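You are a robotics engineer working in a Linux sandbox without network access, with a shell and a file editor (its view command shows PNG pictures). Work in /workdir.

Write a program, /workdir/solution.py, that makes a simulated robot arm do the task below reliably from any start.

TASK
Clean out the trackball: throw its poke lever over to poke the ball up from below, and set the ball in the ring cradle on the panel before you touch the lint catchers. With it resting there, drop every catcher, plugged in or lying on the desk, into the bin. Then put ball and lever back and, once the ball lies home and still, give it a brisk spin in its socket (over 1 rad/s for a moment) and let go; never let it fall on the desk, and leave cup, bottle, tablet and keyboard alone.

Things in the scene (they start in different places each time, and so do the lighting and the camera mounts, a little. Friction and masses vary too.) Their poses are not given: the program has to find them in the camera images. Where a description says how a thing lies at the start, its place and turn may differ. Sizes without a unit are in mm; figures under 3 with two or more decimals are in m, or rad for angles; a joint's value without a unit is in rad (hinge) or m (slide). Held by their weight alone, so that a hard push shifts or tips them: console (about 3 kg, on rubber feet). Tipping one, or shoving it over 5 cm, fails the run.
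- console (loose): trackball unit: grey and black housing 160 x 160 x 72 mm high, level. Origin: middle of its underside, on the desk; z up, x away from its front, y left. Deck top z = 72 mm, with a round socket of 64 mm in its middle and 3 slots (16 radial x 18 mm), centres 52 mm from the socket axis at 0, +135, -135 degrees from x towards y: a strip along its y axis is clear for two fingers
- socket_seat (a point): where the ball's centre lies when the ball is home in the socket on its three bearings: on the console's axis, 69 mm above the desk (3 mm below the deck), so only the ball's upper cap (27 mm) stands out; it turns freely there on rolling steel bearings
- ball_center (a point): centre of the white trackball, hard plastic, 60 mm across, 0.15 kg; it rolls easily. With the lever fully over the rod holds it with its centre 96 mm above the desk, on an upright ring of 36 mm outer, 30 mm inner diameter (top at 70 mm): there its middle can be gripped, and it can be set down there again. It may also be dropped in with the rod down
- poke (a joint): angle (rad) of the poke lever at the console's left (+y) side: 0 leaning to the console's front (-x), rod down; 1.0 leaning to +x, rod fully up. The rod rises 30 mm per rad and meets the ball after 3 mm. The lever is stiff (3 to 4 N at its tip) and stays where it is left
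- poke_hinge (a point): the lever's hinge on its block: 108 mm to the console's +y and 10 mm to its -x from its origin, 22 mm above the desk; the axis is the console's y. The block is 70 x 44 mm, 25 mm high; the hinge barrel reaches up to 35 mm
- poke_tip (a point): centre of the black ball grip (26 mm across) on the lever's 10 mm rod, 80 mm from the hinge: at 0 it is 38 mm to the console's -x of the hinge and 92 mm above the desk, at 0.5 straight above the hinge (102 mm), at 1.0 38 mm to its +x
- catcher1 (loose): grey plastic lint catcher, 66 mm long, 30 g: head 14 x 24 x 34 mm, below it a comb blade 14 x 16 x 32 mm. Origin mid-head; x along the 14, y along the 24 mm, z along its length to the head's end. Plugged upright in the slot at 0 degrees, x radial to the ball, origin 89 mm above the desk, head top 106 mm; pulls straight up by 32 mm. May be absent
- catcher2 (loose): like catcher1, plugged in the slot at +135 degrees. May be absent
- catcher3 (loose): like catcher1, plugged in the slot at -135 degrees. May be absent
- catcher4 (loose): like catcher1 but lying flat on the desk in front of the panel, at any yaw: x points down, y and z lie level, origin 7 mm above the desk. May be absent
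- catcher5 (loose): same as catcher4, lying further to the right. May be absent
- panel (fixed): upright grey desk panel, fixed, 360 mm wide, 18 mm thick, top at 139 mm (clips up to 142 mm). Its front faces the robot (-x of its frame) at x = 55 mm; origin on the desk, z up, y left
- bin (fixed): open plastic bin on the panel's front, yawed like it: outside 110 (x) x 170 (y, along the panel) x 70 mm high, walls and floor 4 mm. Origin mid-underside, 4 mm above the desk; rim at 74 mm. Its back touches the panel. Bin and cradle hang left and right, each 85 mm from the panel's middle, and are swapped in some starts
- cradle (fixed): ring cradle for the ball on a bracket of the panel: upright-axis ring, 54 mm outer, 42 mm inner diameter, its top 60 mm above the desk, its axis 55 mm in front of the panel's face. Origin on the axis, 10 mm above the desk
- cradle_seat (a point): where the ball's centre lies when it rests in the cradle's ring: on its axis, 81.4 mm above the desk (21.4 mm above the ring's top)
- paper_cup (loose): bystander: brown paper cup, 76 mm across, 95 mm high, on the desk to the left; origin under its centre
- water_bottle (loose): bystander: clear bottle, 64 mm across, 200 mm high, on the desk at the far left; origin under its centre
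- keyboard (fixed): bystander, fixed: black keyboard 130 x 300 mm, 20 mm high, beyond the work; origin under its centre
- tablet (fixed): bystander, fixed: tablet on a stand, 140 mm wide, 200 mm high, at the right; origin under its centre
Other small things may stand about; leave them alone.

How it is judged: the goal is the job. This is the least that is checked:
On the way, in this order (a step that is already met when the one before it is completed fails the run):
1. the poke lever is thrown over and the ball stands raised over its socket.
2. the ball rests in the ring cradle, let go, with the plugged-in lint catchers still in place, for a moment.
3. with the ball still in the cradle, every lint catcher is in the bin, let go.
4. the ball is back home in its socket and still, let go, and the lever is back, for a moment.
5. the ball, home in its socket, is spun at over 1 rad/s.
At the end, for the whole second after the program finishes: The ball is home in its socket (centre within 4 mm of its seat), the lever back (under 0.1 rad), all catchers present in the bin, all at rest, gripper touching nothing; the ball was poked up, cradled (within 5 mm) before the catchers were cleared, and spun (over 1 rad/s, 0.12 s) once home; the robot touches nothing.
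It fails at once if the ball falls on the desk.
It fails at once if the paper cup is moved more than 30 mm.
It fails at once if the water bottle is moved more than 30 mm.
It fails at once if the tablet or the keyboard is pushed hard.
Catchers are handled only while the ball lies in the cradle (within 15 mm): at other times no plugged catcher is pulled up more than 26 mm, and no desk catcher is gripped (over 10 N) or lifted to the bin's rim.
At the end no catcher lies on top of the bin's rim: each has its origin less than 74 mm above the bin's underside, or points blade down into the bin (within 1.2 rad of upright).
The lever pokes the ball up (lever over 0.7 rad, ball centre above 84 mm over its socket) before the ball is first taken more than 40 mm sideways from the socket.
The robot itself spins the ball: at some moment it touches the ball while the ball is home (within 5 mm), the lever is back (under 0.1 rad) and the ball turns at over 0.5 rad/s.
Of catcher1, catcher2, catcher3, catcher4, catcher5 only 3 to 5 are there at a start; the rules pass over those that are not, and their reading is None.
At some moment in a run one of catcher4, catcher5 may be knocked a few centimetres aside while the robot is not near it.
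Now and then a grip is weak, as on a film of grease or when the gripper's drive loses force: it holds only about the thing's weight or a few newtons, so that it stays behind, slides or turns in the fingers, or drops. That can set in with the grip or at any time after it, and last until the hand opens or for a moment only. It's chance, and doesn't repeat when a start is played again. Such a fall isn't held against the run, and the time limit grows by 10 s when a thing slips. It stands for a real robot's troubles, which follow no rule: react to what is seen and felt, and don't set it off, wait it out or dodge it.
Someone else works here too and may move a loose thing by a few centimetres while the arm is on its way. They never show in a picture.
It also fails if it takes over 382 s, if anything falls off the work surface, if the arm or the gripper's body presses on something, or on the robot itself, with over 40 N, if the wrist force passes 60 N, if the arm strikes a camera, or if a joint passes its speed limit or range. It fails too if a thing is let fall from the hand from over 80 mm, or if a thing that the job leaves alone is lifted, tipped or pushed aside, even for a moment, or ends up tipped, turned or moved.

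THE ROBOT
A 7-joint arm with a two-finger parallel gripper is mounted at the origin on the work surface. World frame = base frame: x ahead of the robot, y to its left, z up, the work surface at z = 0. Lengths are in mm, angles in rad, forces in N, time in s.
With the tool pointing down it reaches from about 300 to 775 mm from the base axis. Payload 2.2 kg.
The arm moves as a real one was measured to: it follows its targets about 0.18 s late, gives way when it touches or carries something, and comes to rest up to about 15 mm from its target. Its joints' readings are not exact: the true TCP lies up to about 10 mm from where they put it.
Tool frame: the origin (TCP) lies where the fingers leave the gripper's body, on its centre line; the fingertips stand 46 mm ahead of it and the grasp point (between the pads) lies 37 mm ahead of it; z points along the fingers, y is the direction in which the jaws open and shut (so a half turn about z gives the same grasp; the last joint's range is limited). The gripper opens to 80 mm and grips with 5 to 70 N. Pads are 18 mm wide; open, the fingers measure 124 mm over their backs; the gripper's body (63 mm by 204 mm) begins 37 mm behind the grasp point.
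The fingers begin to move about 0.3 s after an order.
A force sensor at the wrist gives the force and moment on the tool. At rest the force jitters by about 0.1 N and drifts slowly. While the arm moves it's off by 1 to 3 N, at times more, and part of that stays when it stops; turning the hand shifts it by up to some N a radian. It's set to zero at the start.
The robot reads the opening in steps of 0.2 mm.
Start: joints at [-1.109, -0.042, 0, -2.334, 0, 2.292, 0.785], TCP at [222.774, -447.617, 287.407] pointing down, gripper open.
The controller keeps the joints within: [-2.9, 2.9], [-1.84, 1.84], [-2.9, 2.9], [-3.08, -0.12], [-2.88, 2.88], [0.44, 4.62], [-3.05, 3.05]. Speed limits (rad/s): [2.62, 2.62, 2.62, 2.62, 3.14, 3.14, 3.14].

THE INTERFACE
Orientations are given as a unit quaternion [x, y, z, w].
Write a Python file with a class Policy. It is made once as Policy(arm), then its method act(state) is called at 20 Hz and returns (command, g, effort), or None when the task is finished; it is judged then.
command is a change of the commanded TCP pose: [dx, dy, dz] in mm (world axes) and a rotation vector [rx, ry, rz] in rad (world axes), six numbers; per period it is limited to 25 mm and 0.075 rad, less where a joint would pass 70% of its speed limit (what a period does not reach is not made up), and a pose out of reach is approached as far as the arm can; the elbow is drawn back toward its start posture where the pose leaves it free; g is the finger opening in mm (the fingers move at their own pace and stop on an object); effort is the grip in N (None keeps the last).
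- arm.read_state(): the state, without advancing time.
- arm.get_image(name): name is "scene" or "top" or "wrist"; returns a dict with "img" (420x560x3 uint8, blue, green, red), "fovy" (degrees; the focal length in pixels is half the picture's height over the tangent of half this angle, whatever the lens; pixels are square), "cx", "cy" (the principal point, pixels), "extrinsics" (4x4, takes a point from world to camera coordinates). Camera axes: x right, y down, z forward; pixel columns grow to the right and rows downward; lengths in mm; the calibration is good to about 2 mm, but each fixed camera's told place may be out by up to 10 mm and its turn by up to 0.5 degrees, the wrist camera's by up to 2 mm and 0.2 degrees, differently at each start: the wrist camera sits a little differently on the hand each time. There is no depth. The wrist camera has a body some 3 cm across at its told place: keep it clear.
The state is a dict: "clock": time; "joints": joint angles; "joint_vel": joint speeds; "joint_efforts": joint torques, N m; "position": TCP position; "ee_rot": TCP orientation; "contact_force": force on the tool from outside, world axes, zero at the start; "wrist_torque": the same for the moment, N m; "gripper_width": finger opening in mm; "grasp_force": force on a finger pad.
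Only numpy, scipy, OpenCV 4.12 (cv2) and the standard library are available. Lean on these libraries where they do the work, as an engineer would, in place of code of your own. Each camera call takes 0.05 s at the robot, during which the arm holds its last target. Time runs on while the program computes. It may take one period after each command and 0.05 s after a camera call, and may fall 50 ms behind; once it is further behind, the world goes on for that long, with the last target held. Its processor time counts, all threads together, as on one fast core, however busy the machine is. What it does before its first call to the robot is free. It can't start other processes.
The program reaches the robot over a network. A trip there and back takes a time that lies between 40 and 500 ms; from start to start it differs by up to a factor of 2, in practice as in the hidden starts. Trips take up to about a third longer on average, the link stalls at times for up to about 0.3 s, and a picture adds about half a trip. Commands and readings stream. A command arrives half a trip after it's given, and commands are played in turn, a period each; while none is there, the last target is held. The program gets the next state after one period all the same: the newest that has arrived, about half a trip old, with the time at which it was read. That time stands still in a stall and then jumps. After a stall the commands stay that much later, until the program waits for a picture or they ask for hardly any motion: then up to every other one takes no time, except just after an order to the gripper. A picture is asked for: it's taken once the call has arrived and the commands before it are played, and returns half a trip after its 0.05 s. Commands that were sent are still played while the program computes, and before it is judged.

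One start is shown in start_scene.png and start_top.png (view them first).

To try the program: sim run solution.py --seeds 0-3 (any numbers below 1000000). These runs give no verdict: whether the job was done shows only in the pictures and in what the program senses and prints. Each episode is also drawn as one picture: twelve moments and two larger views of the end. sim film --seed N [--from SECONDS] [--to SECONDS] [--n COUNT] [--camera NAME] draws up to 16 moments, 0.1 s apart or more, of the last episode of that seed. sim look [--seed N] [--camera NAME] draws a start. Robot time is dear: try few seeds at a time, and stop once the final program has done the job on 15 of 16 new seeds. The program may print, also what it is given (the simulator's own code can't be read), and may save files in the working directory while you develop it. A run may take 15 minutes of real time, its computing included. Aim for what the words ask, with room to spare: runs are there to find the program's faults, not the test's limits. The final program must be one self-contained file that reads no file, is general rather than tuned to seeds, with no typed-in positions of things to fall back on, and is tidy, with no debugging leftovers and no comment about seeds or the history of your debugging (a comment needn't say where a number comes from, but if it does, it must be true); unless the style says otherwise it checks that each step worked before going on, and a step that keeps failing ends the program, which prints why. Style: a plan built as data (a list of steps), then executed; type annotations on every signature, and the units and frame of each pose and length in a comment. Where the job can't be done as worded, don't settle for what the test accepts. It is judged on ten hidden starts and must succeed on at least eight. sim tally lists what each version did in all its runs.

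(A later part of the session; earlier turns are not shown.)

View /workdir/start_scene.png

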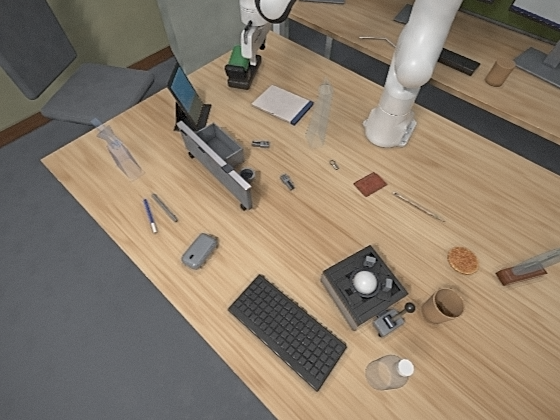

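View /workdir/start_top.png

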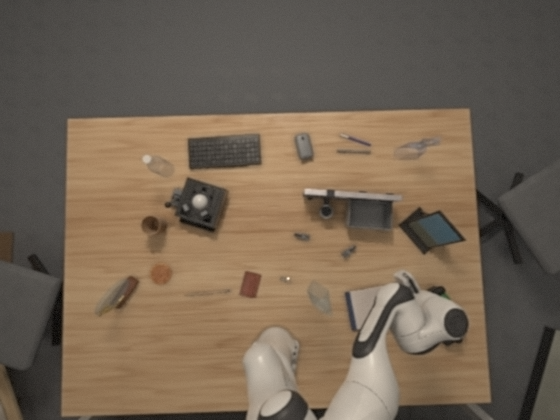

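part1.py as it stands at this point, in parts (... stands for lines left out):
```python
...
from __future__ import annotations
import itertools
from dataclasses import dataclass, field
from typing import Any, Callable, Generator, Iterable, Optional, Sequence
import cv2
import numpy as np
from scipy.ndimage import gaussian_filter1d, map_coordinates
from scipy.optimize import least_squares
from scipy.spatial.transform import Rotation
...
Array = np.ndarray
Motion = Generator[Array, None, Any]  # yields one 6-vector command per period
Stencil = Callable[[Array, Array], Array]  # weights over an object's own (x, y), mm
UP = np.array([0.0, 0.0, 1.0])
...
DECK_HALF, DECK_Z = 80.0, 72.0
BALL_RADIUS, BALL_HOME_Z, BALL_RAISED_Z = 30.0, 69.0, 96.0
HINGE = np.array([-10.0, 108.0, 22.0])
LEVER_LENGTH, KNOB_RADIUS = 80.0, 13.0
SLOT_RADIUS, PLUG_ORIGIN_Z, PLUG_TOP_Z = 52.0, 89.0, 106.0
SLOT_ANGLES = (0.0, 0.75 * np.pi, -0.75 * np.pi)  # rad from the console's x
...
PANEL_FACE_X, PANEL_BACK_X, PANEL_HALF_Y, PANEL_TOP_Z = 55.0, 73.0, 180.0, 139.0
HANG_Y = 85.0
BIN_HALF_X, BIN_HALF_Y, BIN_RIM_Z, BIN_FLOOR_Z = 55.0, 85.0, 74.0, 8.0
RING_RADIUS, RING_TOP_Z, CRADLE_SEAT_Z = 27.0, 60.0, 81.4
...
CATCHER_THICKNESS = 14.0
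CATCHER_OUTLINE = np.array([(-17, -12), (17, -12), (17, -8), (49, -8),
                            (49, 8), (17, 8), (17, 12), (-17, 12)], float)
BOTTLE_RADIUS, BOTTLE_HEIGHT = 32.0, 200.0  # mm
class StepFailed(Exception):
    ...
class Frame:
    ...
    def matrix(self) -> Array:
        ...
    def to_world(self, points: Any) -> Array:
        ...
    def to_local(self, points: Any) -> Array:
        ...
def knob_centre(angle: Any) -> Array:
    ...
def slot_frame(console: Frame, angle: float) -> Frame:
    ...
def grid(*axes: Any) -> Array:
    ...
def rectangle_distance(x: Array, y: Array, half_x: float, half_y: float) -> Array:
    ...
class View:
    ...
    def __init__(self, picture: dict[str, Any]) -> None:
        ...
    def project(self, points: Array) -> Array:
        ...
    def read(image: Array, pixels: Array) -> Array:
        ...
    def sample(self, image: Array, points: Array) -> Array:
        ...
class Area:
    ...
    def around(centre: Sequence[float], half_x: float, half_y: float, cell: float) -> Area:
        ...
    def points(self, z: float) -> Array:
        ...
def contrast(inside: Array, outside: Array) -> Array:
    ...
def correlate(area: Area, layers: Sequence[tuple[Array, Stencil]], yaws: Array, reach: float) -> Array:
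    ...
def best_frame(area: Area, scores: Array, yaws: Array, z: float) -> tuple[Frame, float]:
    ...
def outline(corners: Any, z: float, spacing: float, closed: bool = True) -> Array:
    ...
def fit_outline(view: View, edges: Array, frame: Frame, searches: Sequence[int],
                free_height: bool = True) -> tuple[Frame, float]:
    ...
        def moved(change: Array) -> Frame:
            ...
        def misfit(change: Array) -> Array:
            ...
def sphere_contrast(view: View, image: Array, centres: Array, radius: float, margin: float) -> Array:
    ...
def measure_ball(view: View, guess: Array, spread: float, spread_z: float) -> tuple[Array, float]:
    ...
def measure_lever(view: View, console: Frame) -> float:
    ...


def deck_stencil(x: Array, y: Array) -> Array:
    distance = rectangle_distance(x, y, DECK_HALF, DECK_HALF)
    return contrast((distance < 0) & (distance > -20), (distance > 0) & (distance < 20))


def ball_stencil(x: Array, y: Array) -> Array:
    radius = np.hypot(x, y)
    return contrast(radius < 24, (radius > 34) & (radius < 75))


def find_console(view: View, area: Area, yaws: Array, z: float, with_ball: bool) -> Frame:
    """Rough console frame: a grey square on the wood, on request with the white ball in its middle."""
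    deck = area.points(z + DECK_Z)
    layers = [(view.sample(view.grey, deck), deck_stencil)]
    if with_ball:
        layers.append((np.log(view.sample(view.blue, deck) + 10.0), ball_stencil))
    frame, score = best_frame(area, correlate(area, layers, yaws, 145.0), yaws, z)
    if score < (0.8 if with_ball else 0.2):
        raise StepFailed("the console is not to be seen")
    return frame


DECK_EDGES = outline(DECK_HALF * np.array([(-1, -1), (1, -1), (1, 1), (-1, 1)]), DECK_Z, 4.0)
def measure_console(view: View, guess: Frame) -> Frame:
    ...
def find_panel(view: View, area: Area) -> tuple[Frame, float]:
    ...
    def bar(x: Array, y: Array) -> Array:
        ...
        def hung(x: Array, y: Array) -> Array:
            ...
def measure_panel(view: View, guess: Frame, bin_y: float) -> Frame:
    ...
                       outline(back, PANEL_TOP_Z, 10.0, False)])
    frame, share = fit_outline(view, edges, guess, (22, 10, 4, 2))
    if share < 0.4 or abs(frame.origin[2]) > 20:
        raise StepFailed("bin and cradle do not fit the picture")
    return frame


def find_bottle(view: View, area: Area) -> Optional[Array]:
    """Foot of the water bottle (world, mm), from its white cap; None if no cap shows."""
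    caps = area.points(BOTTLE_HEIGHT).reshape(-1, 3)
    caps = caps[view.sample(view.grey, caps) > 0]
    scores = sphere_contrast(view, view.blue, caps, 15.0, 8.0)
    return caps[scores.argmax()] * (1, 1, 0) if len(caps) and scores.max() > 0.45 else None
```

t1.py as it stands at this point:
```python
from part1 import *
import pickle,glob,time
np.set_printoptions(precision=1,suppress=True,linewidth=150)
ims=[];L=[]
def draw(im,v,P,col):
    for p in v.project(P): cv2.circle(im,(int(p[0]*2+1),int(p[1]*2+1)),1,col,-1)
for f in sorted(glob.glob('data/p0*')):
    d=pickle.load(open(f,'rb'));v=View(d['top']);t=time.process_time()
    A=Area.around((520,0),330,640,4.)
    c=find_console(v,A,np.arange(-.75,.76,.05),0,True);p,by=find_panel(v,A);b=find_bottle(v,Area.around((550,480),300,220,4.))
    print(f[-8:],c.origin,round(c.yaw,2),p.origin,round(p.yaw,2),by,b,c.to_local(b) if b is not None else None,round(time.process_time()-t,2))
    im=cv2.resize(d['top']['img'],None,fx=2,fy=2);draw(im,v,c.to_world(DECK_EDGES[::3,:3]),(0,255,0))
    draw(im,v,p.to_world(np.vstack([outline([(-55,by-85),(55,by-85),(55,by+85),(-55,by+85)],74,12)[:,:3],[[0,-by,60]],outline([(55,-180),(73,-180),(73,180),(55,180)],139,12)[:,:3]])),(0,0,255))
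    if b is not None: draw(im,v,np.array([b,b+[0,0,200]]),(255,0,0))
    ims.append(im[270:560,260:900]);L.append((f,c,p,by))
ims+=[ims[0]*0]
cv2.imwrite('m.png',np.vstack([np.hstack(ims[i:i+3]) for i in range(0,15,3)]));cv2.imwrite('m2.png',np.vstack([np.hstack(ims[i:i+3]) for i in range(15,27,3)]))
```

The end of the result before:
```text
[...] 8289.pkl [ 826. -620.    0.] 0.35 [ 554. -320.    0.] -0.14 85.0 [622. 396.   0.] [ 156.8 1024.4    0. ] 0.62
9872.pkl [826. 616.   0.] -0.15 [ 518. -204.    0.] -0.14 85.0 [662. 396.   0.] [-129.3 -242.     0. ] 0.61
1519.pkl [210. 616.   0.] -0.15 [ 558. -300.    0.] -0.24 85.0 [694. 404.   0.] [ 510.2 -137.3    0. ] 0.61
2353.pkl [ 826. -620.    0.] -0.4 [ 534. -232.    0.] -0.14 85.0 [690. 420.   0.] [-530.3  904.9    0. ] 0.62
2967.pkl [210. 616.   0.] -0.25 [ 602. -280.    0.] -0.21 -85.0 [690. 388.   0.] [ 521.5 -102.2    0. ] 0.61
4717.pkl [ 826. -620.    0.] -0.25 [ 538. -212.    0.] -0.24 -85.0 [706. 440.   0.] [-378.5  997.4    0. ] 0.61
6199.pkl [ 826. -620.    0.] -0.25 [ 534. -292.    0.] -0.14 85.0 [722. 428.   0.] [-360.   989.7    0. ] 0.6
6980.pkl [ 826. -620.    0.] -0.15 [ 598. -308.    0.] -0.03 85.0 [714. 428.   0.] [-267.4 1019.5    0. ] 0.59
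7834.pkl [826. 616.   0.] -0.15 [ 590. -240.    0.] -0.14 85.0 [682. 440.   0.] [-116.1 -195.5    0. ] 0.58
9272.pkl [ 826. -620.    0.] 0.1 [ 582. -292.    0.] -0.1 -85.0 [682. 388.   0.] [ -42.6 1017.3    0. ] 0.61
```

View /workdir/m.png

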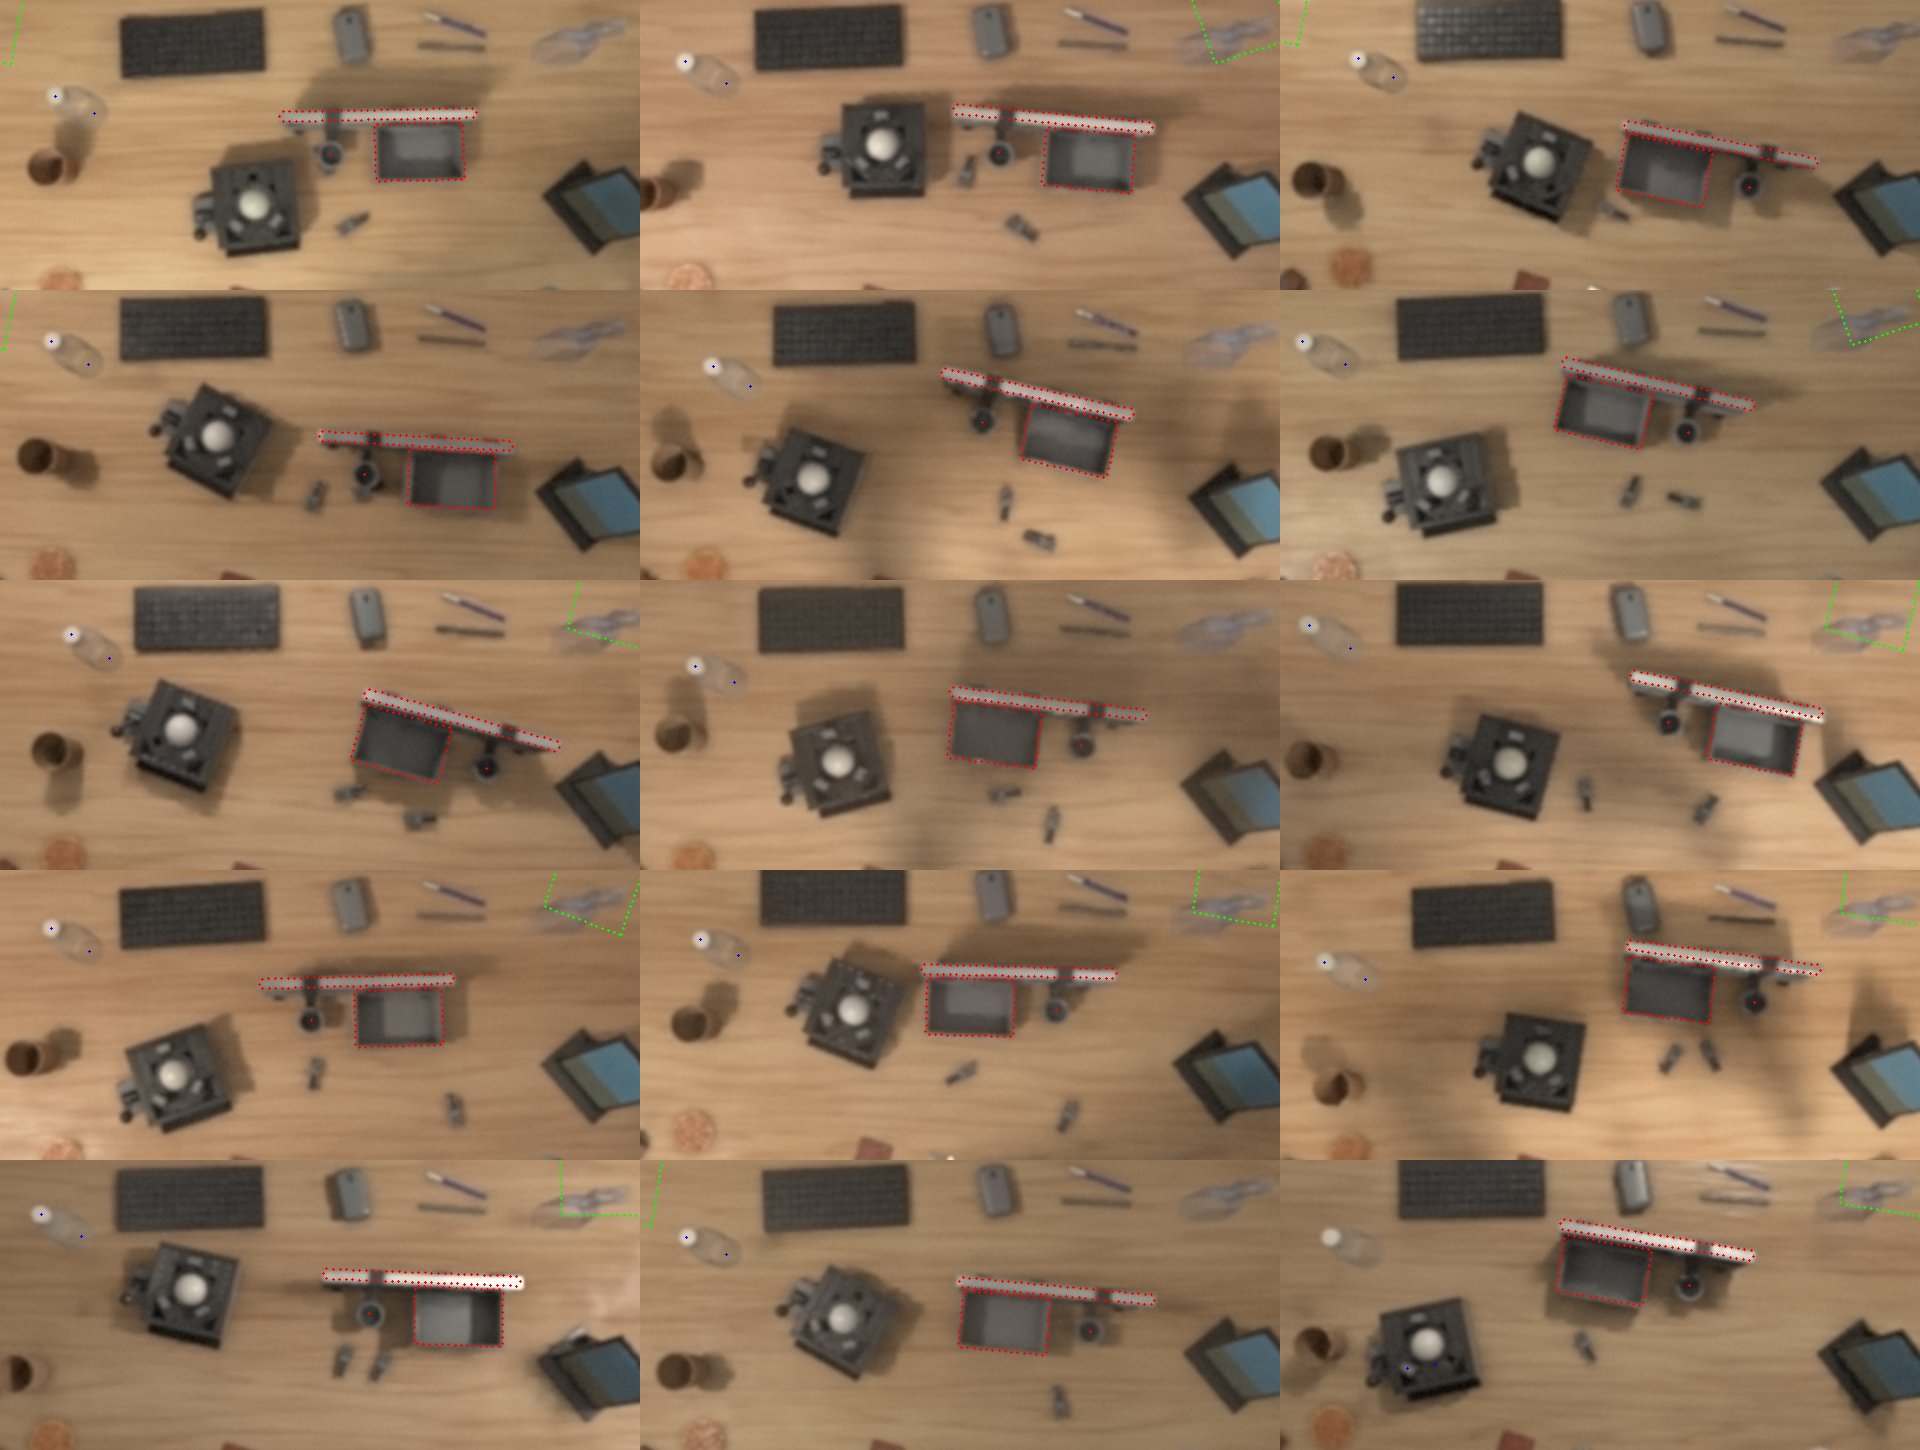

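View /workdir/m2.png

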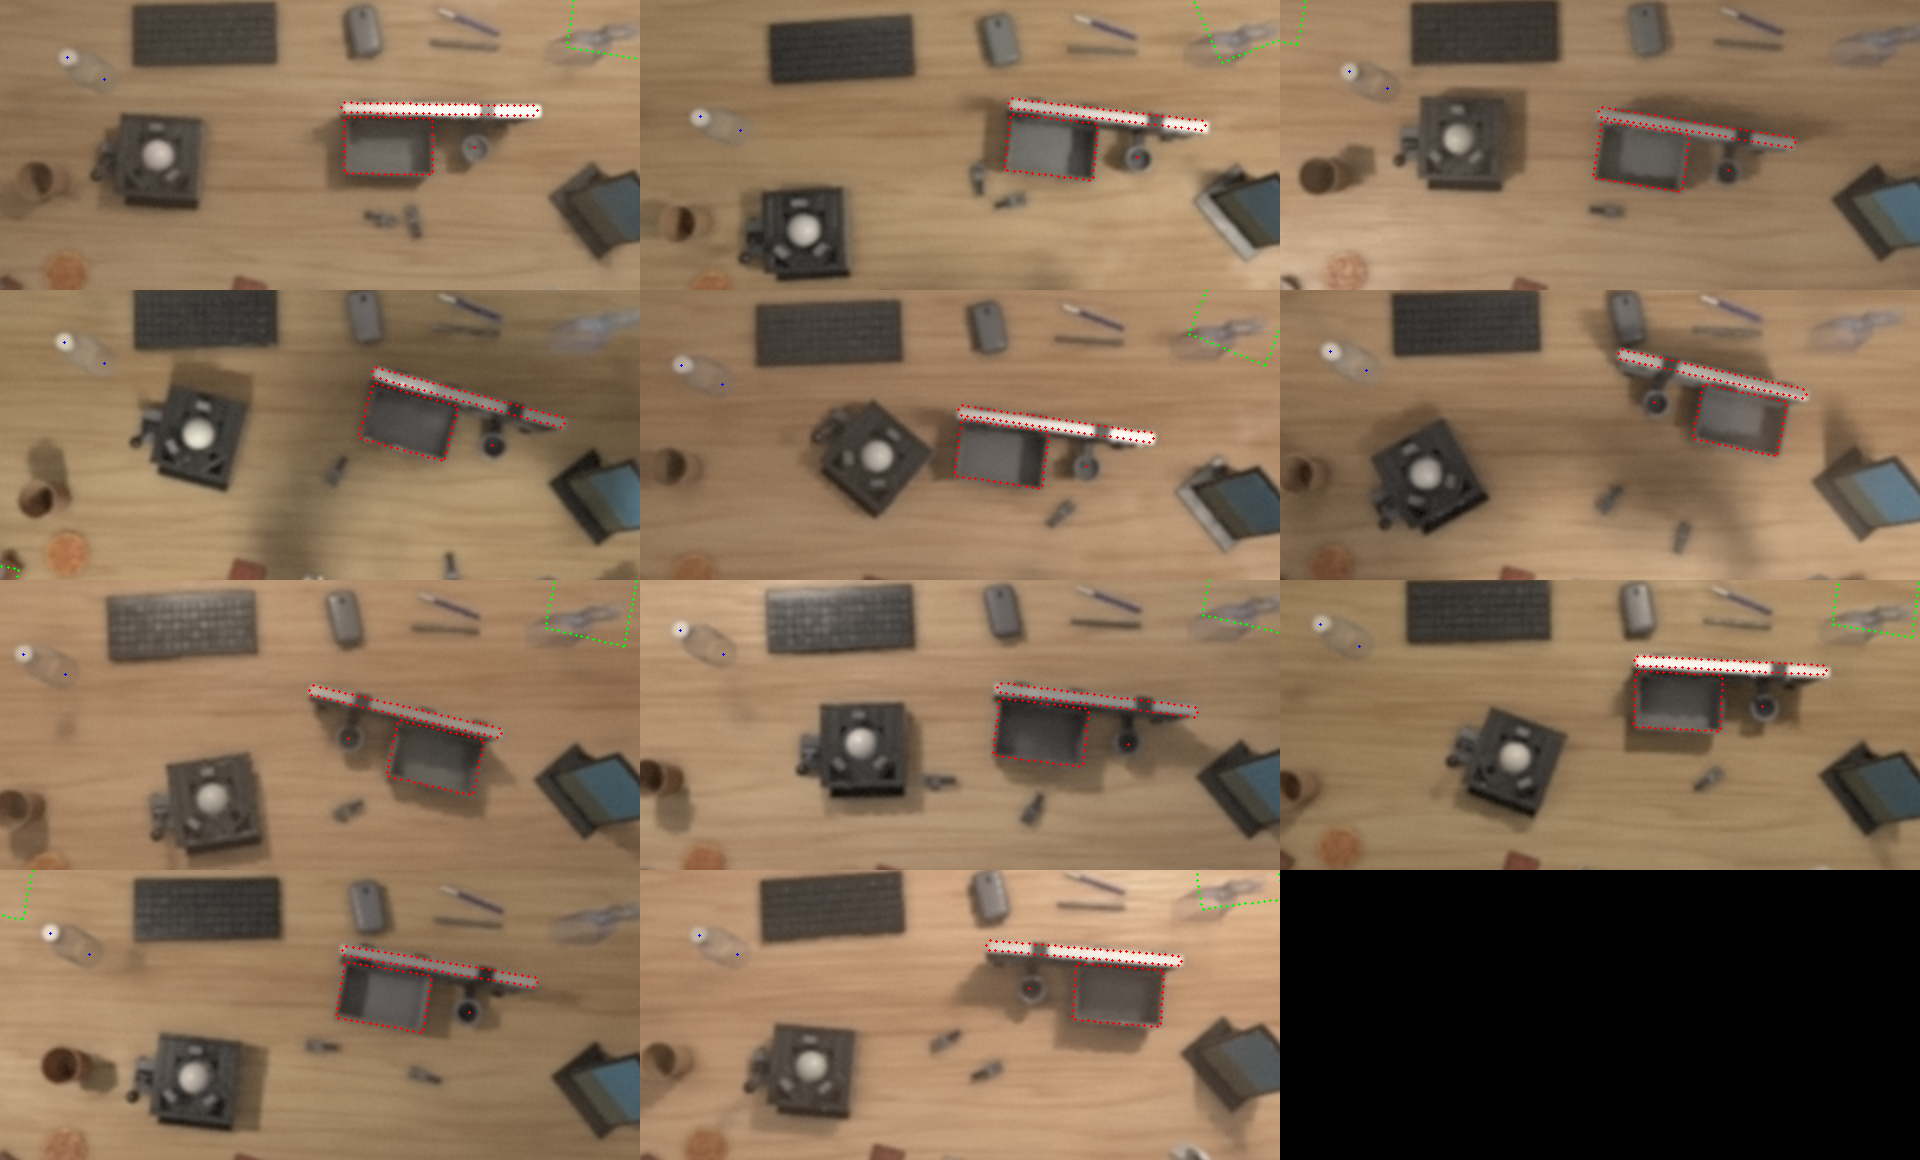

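```bash
cd /workdir; python3 - <<'E'
s=open('part1.py').read()
s=s.replace('''        layers.append((np.log(view.sample(view.blue, deck) + 10.0), ball_stencil))
''','''        brightness = np.log(view.sample(view.blue, deck) + 10.0)
        layers.append((brightness - np.nanmedian(brightness), ball_stencil))
''')
s=s.replace('''    layers = [(view.sample(view.grey, deck), deck_stencil)]
''','''    layers = [(view.sample(view.grey, deck), deck_stencil),
              (view.sample(view.grey, area.points(z + HINGE[2])), block_stencil)]
''')
s=s.replace('''def ball_stencil''','''def block_stencil(x: Array, y: Array) -> Array:
    block = rectangle_distance(x - HINGE[0], y - HINGE[1], 35.0, 22.0) < 0
    return 0.2 * block / block.sum()


def ball_stencil''')
s=s.replace('''"""Rough console frame: a grey square on the wood, on request with the white ball in its middle."""''','''"""Rough console frame: a grey square and the lever's block, on request with the white ball."""''')
s=s.replace('''def find_bottle(view: View, area: Area) ->''','''def find_bottle(view: View, area: Area, console: Frame) ->''')
s=s.replace('''    caps = caps[view.sample(view.grey, caps) > 0]
''','''    caps = caps[(view.sample(view.grey, caps) > 0) & (np.linalg.norm(console.to_local(caps)[:, :2], axis=1) > 130)]
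''')
open('part1.py','w').write(s)
E
sed -i 's/np.arange(-.75,.76,.05)/np.arange(-1.4,1.41,.07)/; s/300,220,4.))/300,220,4.),c)/' t1.py; python3 t1.py
cat > t2.py <<'E'
from part1 import *
import pickle,glob,time
np.set_printoptions(precision=1,suppress=True,linewidth=150)
ims=[]
for f in sorted(glob.glob('data/p1*')):
    P=pickle.load(open(f,'rb'))[1];v=View(P[0]);A=Area.around((520,0),330,640,4.)
    c=find_console(v,A,np.arange(-1.4,1.41,.07),0,True);p,by=find_panel(v,A);print(c,p)
    for k,d in enumerate(P[2:]):
        v=View(d);t=time.process_time()
        try:
            if k<3: r=measure_panel(v,p,by);print(k,r.origin,round(r.yaw,3),v.eye,round(time.process_time()-t,2))
            elif k>4:
                r=measure_console(v,c);t=time.process_time()-t;b=measure_ball(v,r.to_world([0,0,80]),8,24)
                print(k,r.origin,round(r.yaw,3),round(fit_outline(v,DECK_EDGES,r,(2,))[1],2),v.eye,round(t,2),r.to_local(b[0]),round(b[1],2),round(measure_lever(v,r),2))
                pts=r.to_world(DECK_EDGES[:,:3]);im=cv2.resize(d['img'],None,fx=2,fy=2)
                for q in v.project(pts): cv2.circle(im,(int(q[0]*2+1),int(q[1]*2+1)),0,(0,255,0),-1)
                if k in(7,8):ims.append(im[:700,100:1000])
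        except StepFailed as e: print(k,e)
cv2.imwrite('m.png',np.vstack([np.hstack(ims[:2]),np.hstack(ims[2:4])]))
E
python3 t2.py
```

View /workdir/m.png

```text
5158.pkl [450.  72.   0.] 0.07 [ 546. -160.    0.] 0.0 -85.0 [646. 408.   0.] [219.  321.5   0. ] 0.73
5455.pkl [570.  72.   0.] 0.0 [ 550. -232.    0.] -0.1 -85.0 [710. 400.   0.] [140. 328.   0.] 0.74
4382.pkl [510.  68.   0.] -0.35 [ 490. -260.    0.] -0.17 85.0 [686. 380.   0.] [ 58.3 353.4   0. ] 0.74
4891.pkl [566. 128.   0.] -0.49 [ 498. -244.    0.] -0.03 -85.0 [722. 408.   0.] [  5.9 320.5   0. ] 0.72
4959.pkl [478. 228.   0.] -0.35 [ 578. -180.    0.] -0.21 -85.0 [674. 384.   0.] [130.6 213.8   0. ] 0.73
5003.pkl [470. 228.   0.] 0.14 [ 582. -160.    0.] -0.24 85.0 [718. 444.   0.] [275.7 179.3   0. ] 0.71
8283.pkl [546. 216.   0.] -0.35 [ 514. -288.    0.] -0.24 85.0 [698. 388.   0.] [ 83.8 213.7   0. ] 0.71
8321.pkl [498. 152.   0.] 0.28 [ 546. -228.    0.] -0.1 85.0 [658. 384.   0.] [217.9 178.7   0. ] 0.72
9165.pkl [486.  88.   0.] -0.28 [ 562. -300.    0.] -0.17 -85.0 [718. 428.   0.] [129.  390.9   0. ] 0.72
9456.pkl [466. 216.   0.] 0.28 [ 570. -132.    0.] 0.0 -85.0 [734. 408.   0.] [310.6 110.5   0. ] 0.75
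2268.pkl [546. 128.   0.] -0.35 [ 562. -180.    0.] 0.0 85.0 [662. 384.   0.] [ 21.2 280.3   0. ] 0.72
2558.pkl [474.  64.   0.] -0.21 [ 598. -272.    0.] -0.14 85.0 [646. 436.   0.] [ 90.7 399.7   0. ] 0.72
3424.pkl [594. 180.   0.] -0.21 [ 550. -248.    0.] -0.03 -85.0 [714. 420.   0.] [ 67.3 259.7   0. ] 0.72
5029.pkl [542. 168.   0.] -0.56 [ 526. -228.    0.] -0.1 85.0 [686. 424.   0.] [-14.  293.4   0. ] 0.72
6949.pkl [458. 260.   0.] 0.21 [ 602. -156.    0.] -0.14 85.0 [646. 408.   0.] [214.7 105.6   0. ] 0.7
7252.pkl [526. 264.   0.] -0.07 [ 558. -264.    0.] 0.0 85.0 [694. 404.   0.] [157.8 151.4   0. ] 0.7
8289.pkl [414. 240.   0.] 0.0 [ 554. -320.    0.] -0.14 85.0 [622. 396.   0.] [208. 156.   0.] 0.73
9872.pkl [554. 228.   0.] 0.0 [ 518. -204.    0.] -0.14 85.0 [662. 396.   0.] [108. 168.   0.] 0.73
1519.pkl [542. 184.   0.] -0.28 [ 558. -300.    0.] -0.24 85.0 [694. 404.   0.] [ 85.3 253.4   0. ] 0.74
2353.pkl [538.  92.   0.] -0.7 [ 534. -232.    0.] -0.14 85.0 [690. 420.   0.] [-95.  348.8   0. ] 0.72
2967.pkl [474. 244.   0.] 0.49 [ 602. -280.    0.] -0.21 -85.0 [690. 388.   0.] [258.4  25.4   0. ] 0.7
Frame(origin=array([450.,  72.,   0.]), yaw=0.0700000000000014) Frame(origin=array([ 546., -160.,    0.]), yaw=6.661338147750939e-16)
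0 [ 552.8 -183.3    7.3] 0.012 [ 543.7 -183.6  398.8] 0.03
1 bin and cradle do not fit the picture
2 [ 551.  -179.9   -1.9] 0.007 [ 509.3 -240.   326.6] 0.03
5 [466.9  54.9   2.1] 0.114 0.75 [527.4  92.9 370.7] 0.06 [-0.4  0.1 71.8] 0.67 0.02
6 [465.2  58.2   2.7] 0.116 0.9 [479.6  91.7 304.9] 0.07 [-0.5 -0.1 70.2] 0.66 0.02
7 [465.7  56.6   1.6] 0.116 0.79 [523.2  91.2 244.3] 0.06 [-0.7  0.6 71. ] 0.69 0.02
8 [467.9  55.7   2.3] 0.119 0.9 [477.6  -3.  278.8] 0.06 [-0.4  0.3 71. ] 0.74 0.03
9 [467.   55.3   2.1] 0.116 0.72 [444.2 218.6 298. ] 0.06 [ -0.7 -10.2  62. ] 0.49 0.02
10 [466.1  56.2   1.7] 0.115 0.74 [527.5  94.5 267.1] 0.06 [-0.7  0.3 71. ] 0.67 0.01
Frame(origin=array([546., 216.,   0.]), yaw=-0.349999999999999) Frame(origin=array([ 514., -288.,    0.]), yaw=-0.24499999999999955)
0 [ 517.5 -297.1    6.2] -0.222 [ 543.7 -183.6  398.8] 0.02
1 [ 520.1 -292.9    8.5] -0.223 [ 516.1 -104.4  323.8] 0.02
2 [ 515.9 -295.7    4.7] -0.218 [ 509.3 -240.   326.6] 0.02
5 [558.4 211.8   2.4] -0.328 0.9 [630.1 233.  373.8] 0.01 [ 0.3  0.1 73.2] 0.84 0.01
6 [556.3 214.6   3.6] -0.327 0.89 [589.7 235.4 300.8] 0.01 [-0.5 -0.  71. ] 0.87 0.01
7 [557.  213.4   2.1] -0.327 0.71 [631.1 231.8 243.8] 0.01 [-0.4 -0.1 71.8] 0.89 -0.0
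8 [558.  212.    2.6] -0.326 0.76 [584.6 140.3 278.4] 0.01 [-0.3  0.5 71.8] 0.81 0.03
9 [548.4 217.3   4.4] -0.329 0.51 [547.1 358.9 303.7] 0.01 [12.4 -3.1 68. ] 0.55 0.16
10 [557.4 212.8   2.3] -0.328 0.71 [635.1 235.7 265.5] 0.01 [-0.6  0.1 71. ] 0.89 -0.0
Traceback (most recent call last):
  File "/workdir/t1.py", line 10, in <module>
    c=find_console(v,A,np.arange(-1.4,1.41,.07),0,True);p,by=find_panel(v,A);b=find_bottle(v,Area.around((550,480),300,220,4.),c)
  File "/workdir/part1.py", line 283, in find_console
    raise StepFailed("the console is not to be seen")
part1.StepFailed: the console is not to be seen
```

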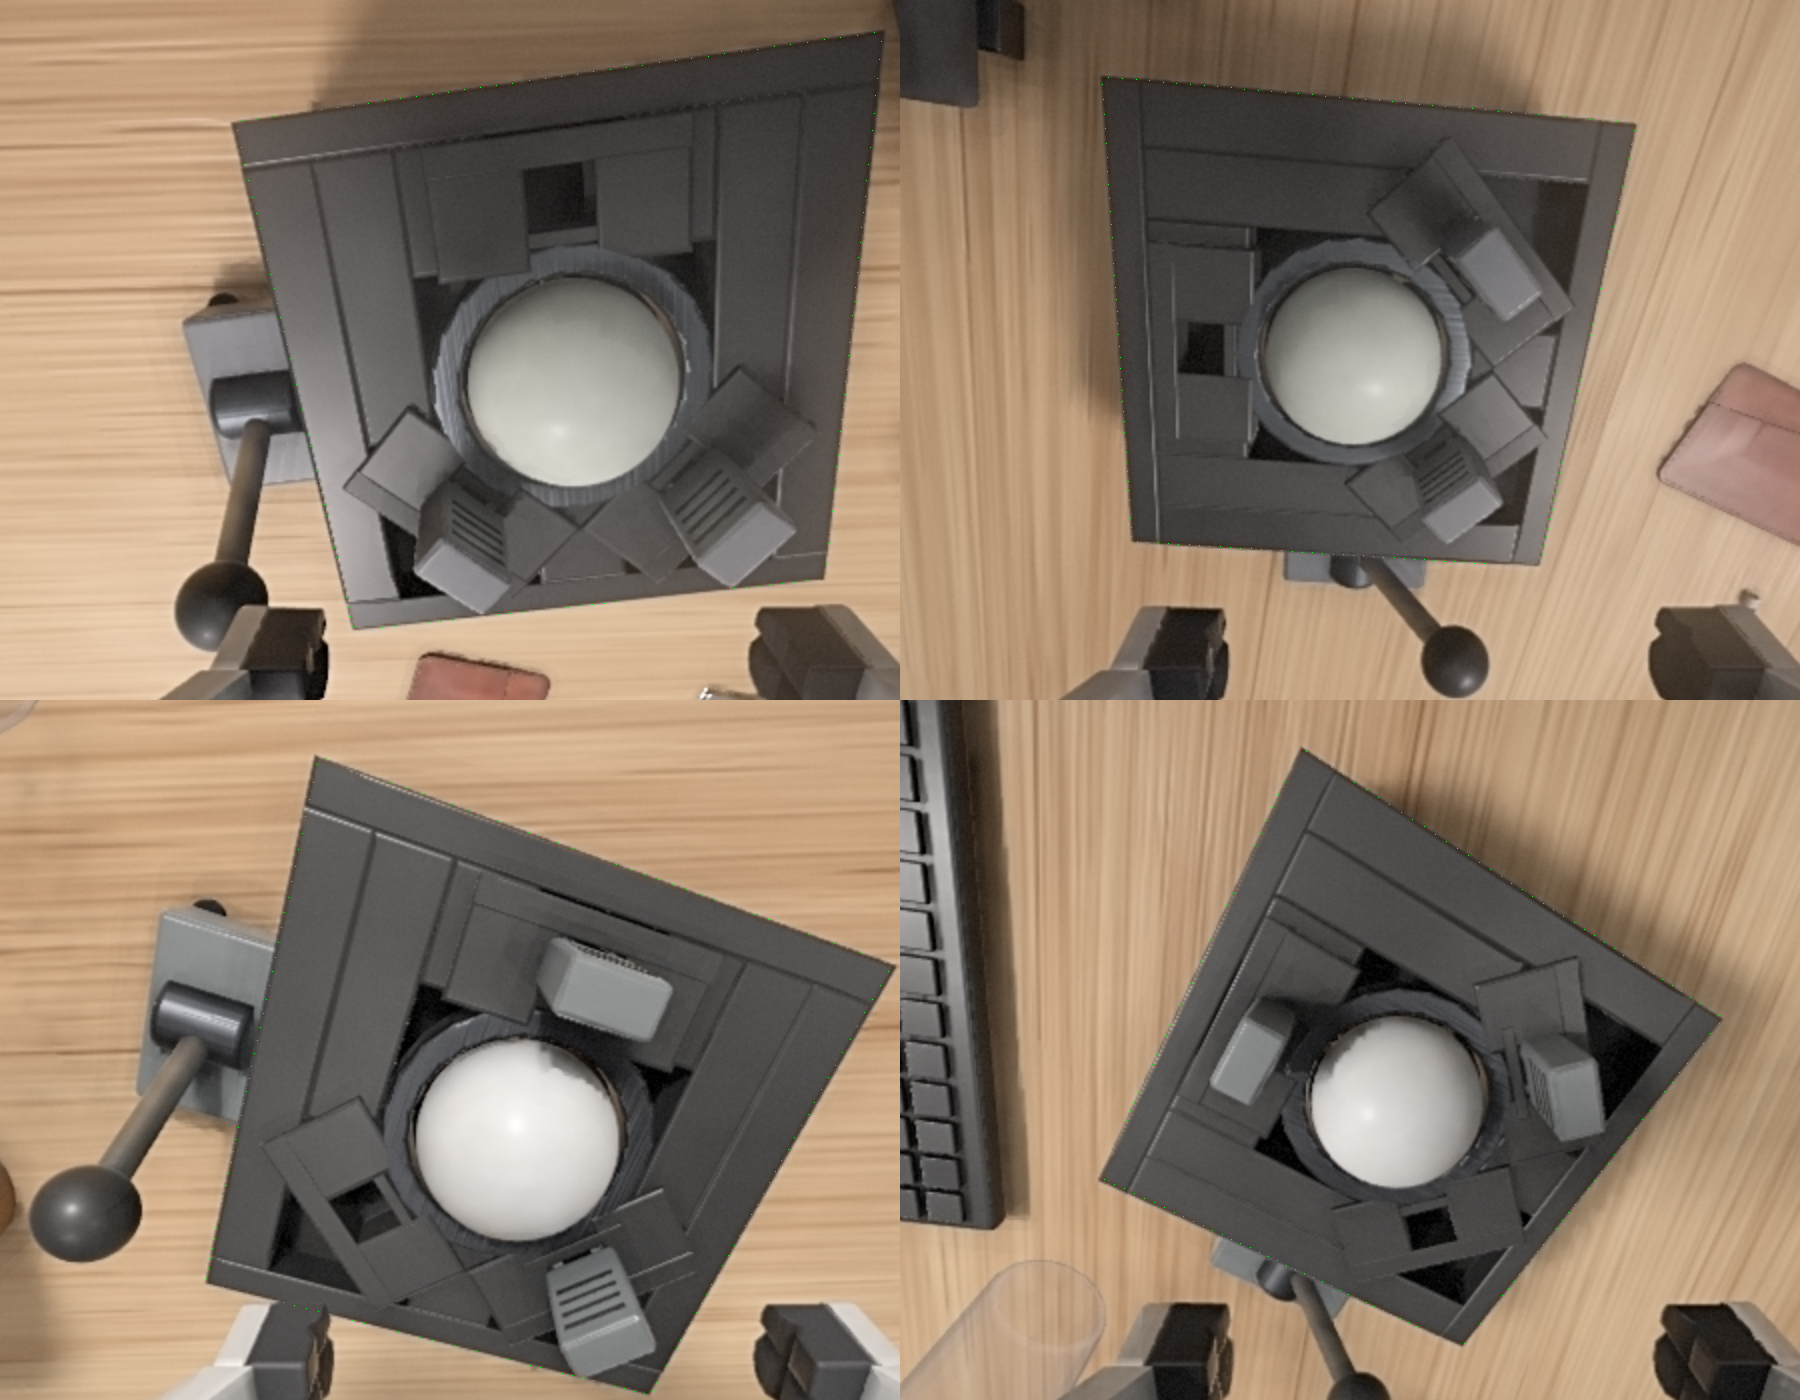

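```bash
cd /workdir; cat > t3.py <<'E'
from part1 import *
import part1,pickle,glob
np.set_printoptions(precision=3,suppress=True,linewidth=150)
obs=[]
def targets(view,edges,frame,search=4):
    points = frame.to_world(edges[:, :3]);pixels = view.project(points);normals = edges[:, 3:] @ frame.matrix.T
    along = view.project(points + np.cross(normals, UP)) - pixels
    across = np.stack([along[:, 1], -along[:, 0]], 1) / (np.linalg.norm(along, axis=1, keepdims=True) + 1e-9)
    across *= np.sign(np.sum(across * (view.project(points + normals) - pixels), 1, keepdims=True))
    offsets = np.arange(-search - 2.5, search + 2.6, 0.25);lines = pixels[:, None] + offsets[:, None] * across[:, None]
    slope = np.sqrt(sum(gaussian_filter1d(view.read(view.colour[..., c], lines), 3.0, order=1) ** 2 for c in range(3)))
    grey = view.read(view.grey, lines);step = grey[:, :-20] - grey[:, 20:]
    strength = np.nan_to_num(slope[:, 10:-10] * np.clip(step - 0.4, 0.0, None));found = strength.max(1) > 0.7
    found&=np.sum(normals*(view.eye-points),1)<0
    return view,points[found],(pixels + offsets[10:-10][strength.argmax(1), None] * across)[found],across[found]
for f in sorted(glob.glob('data/p1*')):
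    P=pickle.load(open(f,'rb'))[1];v=View(P[0]);A=Area.around((520,0),330,640,4.)
    c=find_console(v,A,np.arange(-1.4,1.41,.07),0,True);p,by=find_panel(v,A)
    for k,d in enumerate(P[2:]):
        v=View(d)
        if k in(0,2):
            r=measure_panel(v,p,by)
            rim = np.array([(35, BIN_HALF_Y), (-BIN_HALF_X, BIN_HALF_Y), (-BIN_HALF_X, -BIN_HALF_Y), (35, -BIN_HALF_Y)])
            e=np.vstack([outline(rim+(0,by),74,3,False),outline([(73,-180),(73,180)],139,3,False)])
            obs.append(targets(v,e,r,5))
        if k in(5,6,7,8,10): obs.append(targets(v,outline(80*np.array([(-1,-1),(1,-1),(1,1),(-1,1)]),72,2),measure_console(v,c)))
def res(x,usek):
    out=[]
    for i,(v,P,T,A) in enumerate(obs):
        q=x[2+6*i:8+6*i];m=P.mean(0);W=Rotation.from_rotvec(q[3:]/100).apply(P-m)+m+q[:3]
        L=W@v.extrinsics[:3,:3].T+v.extrinsics[:3,3];n=L[:,:2]/L[:,2:];r2=(n**2).sum(1,keepdims=True)
        px=v.principal+v.focal*n*(1+(usek>0)*x[0]*r2+(usek>1)*x[1]*r2**2);out.append(((px-T)*A).sum(1));out.append(q*[.01,.01,.01,.3,.3,.01])
    return np.concatenate(out)
for u in(0,1,2):
    r=least_squares(res,np.zeros(2+6*len(obs)),args=(u,),loss='cauchy',f_scale=.4);print(u,r.cost,r.x[:2],np.median(abs(r.fun)))
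    if u==1:print(r.x[2:].reshape(-1,6))
E
python3 t3.py
```

```text
0 109.08343420395353 [13.859 -0.269] 0.13226516287863532
1 108.84635229290039 [-0.002 18.038] 0.1313014770479486
[[ 0.5    0.8   -1.447 -1.801  0.808 -0.489]
 [ 0.29  -1.327  5.979 -0.445 -0.395  0.205]
 [-0.159  0.015  1.074  0.363 -1.978 -0.093]
 [-0.352 -0.044  0.132 -0.271 -1.389  0.182]
 [-0.218  0.475  0.795 -0.306 -1.383  0.24 ]
 [-0.242 -0.047  0.199 -0.216 -0.775 -0.038]
 [-0.213  0.464  0.835 -0.217 -1.459  0.26 ]
 [-0.033  0.507  0.529 -1.044 -0.339 -0.265]
 [ 0.142  1.082  0.092 -1.48   0.566 -0.458]
 [-0.112  0.065  0.76  -0.136 -1.583 -0.002]
 [-0.355  0.122  0.327 -0.353 -1.364  0.071]
 [-0.108  0.269  1.068 -0.613 -1.583  0.113]
 [-0.334  0.139  0.789 -0.572 -1.532  0.034]
 [-0.075  0.304  1.031 -0.511 -1.717  0.23 ]]
2 108.83057498022028 [-0.004  0.002] 0.13224653925345342
```

```bash
cd /workdir; python3 -c "
import pickle,glob,numpy as np,cv2
fs=sorted(glob.glob('data/p1*'));P=[pickle.load(open(f,'rb'))[1] for f in fs]
o=[]
for im,(x,y) in ((P[0][9]['img'],(337,190)),(P[1][9]['img'],(308,218))):
    g=im[y-65:y+65,x-65:x+65].astype(np.float32).mean(2);h=cv2.GaussianBlur(g,(0,0),1)-cv2.GaussianBlur(g,(0,0),5)
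    o.append(cv2.cvtColor(cv2.resize((128+h*30).clip(0,255).astype(np.uint8),(520,520),interpolation=0),8))
from part1 import *
d=P[1][-1];v=View(d);s=d['state'];Rm=Rotation.from_quat(s['ee_rot'])
im=cv2.resize(d['img'],None,fx=4,fy=4,interpolation=cv2.INTER_CUBIC)
for p in grid([9],[-22,-15,0,15,22],[46,37,28,14,0]):
    q=v.project(Rm.apply(p)+s['position']);cv2.circle(im,(int(q[0]*4+2),int(q[1]*4+2)),3,(0,0,255),-1)
cv2.imwrite('m.png',np.vstack([np.hstack(o),im[1150:,780:1820]]))
"
```

View /workdir/m.png

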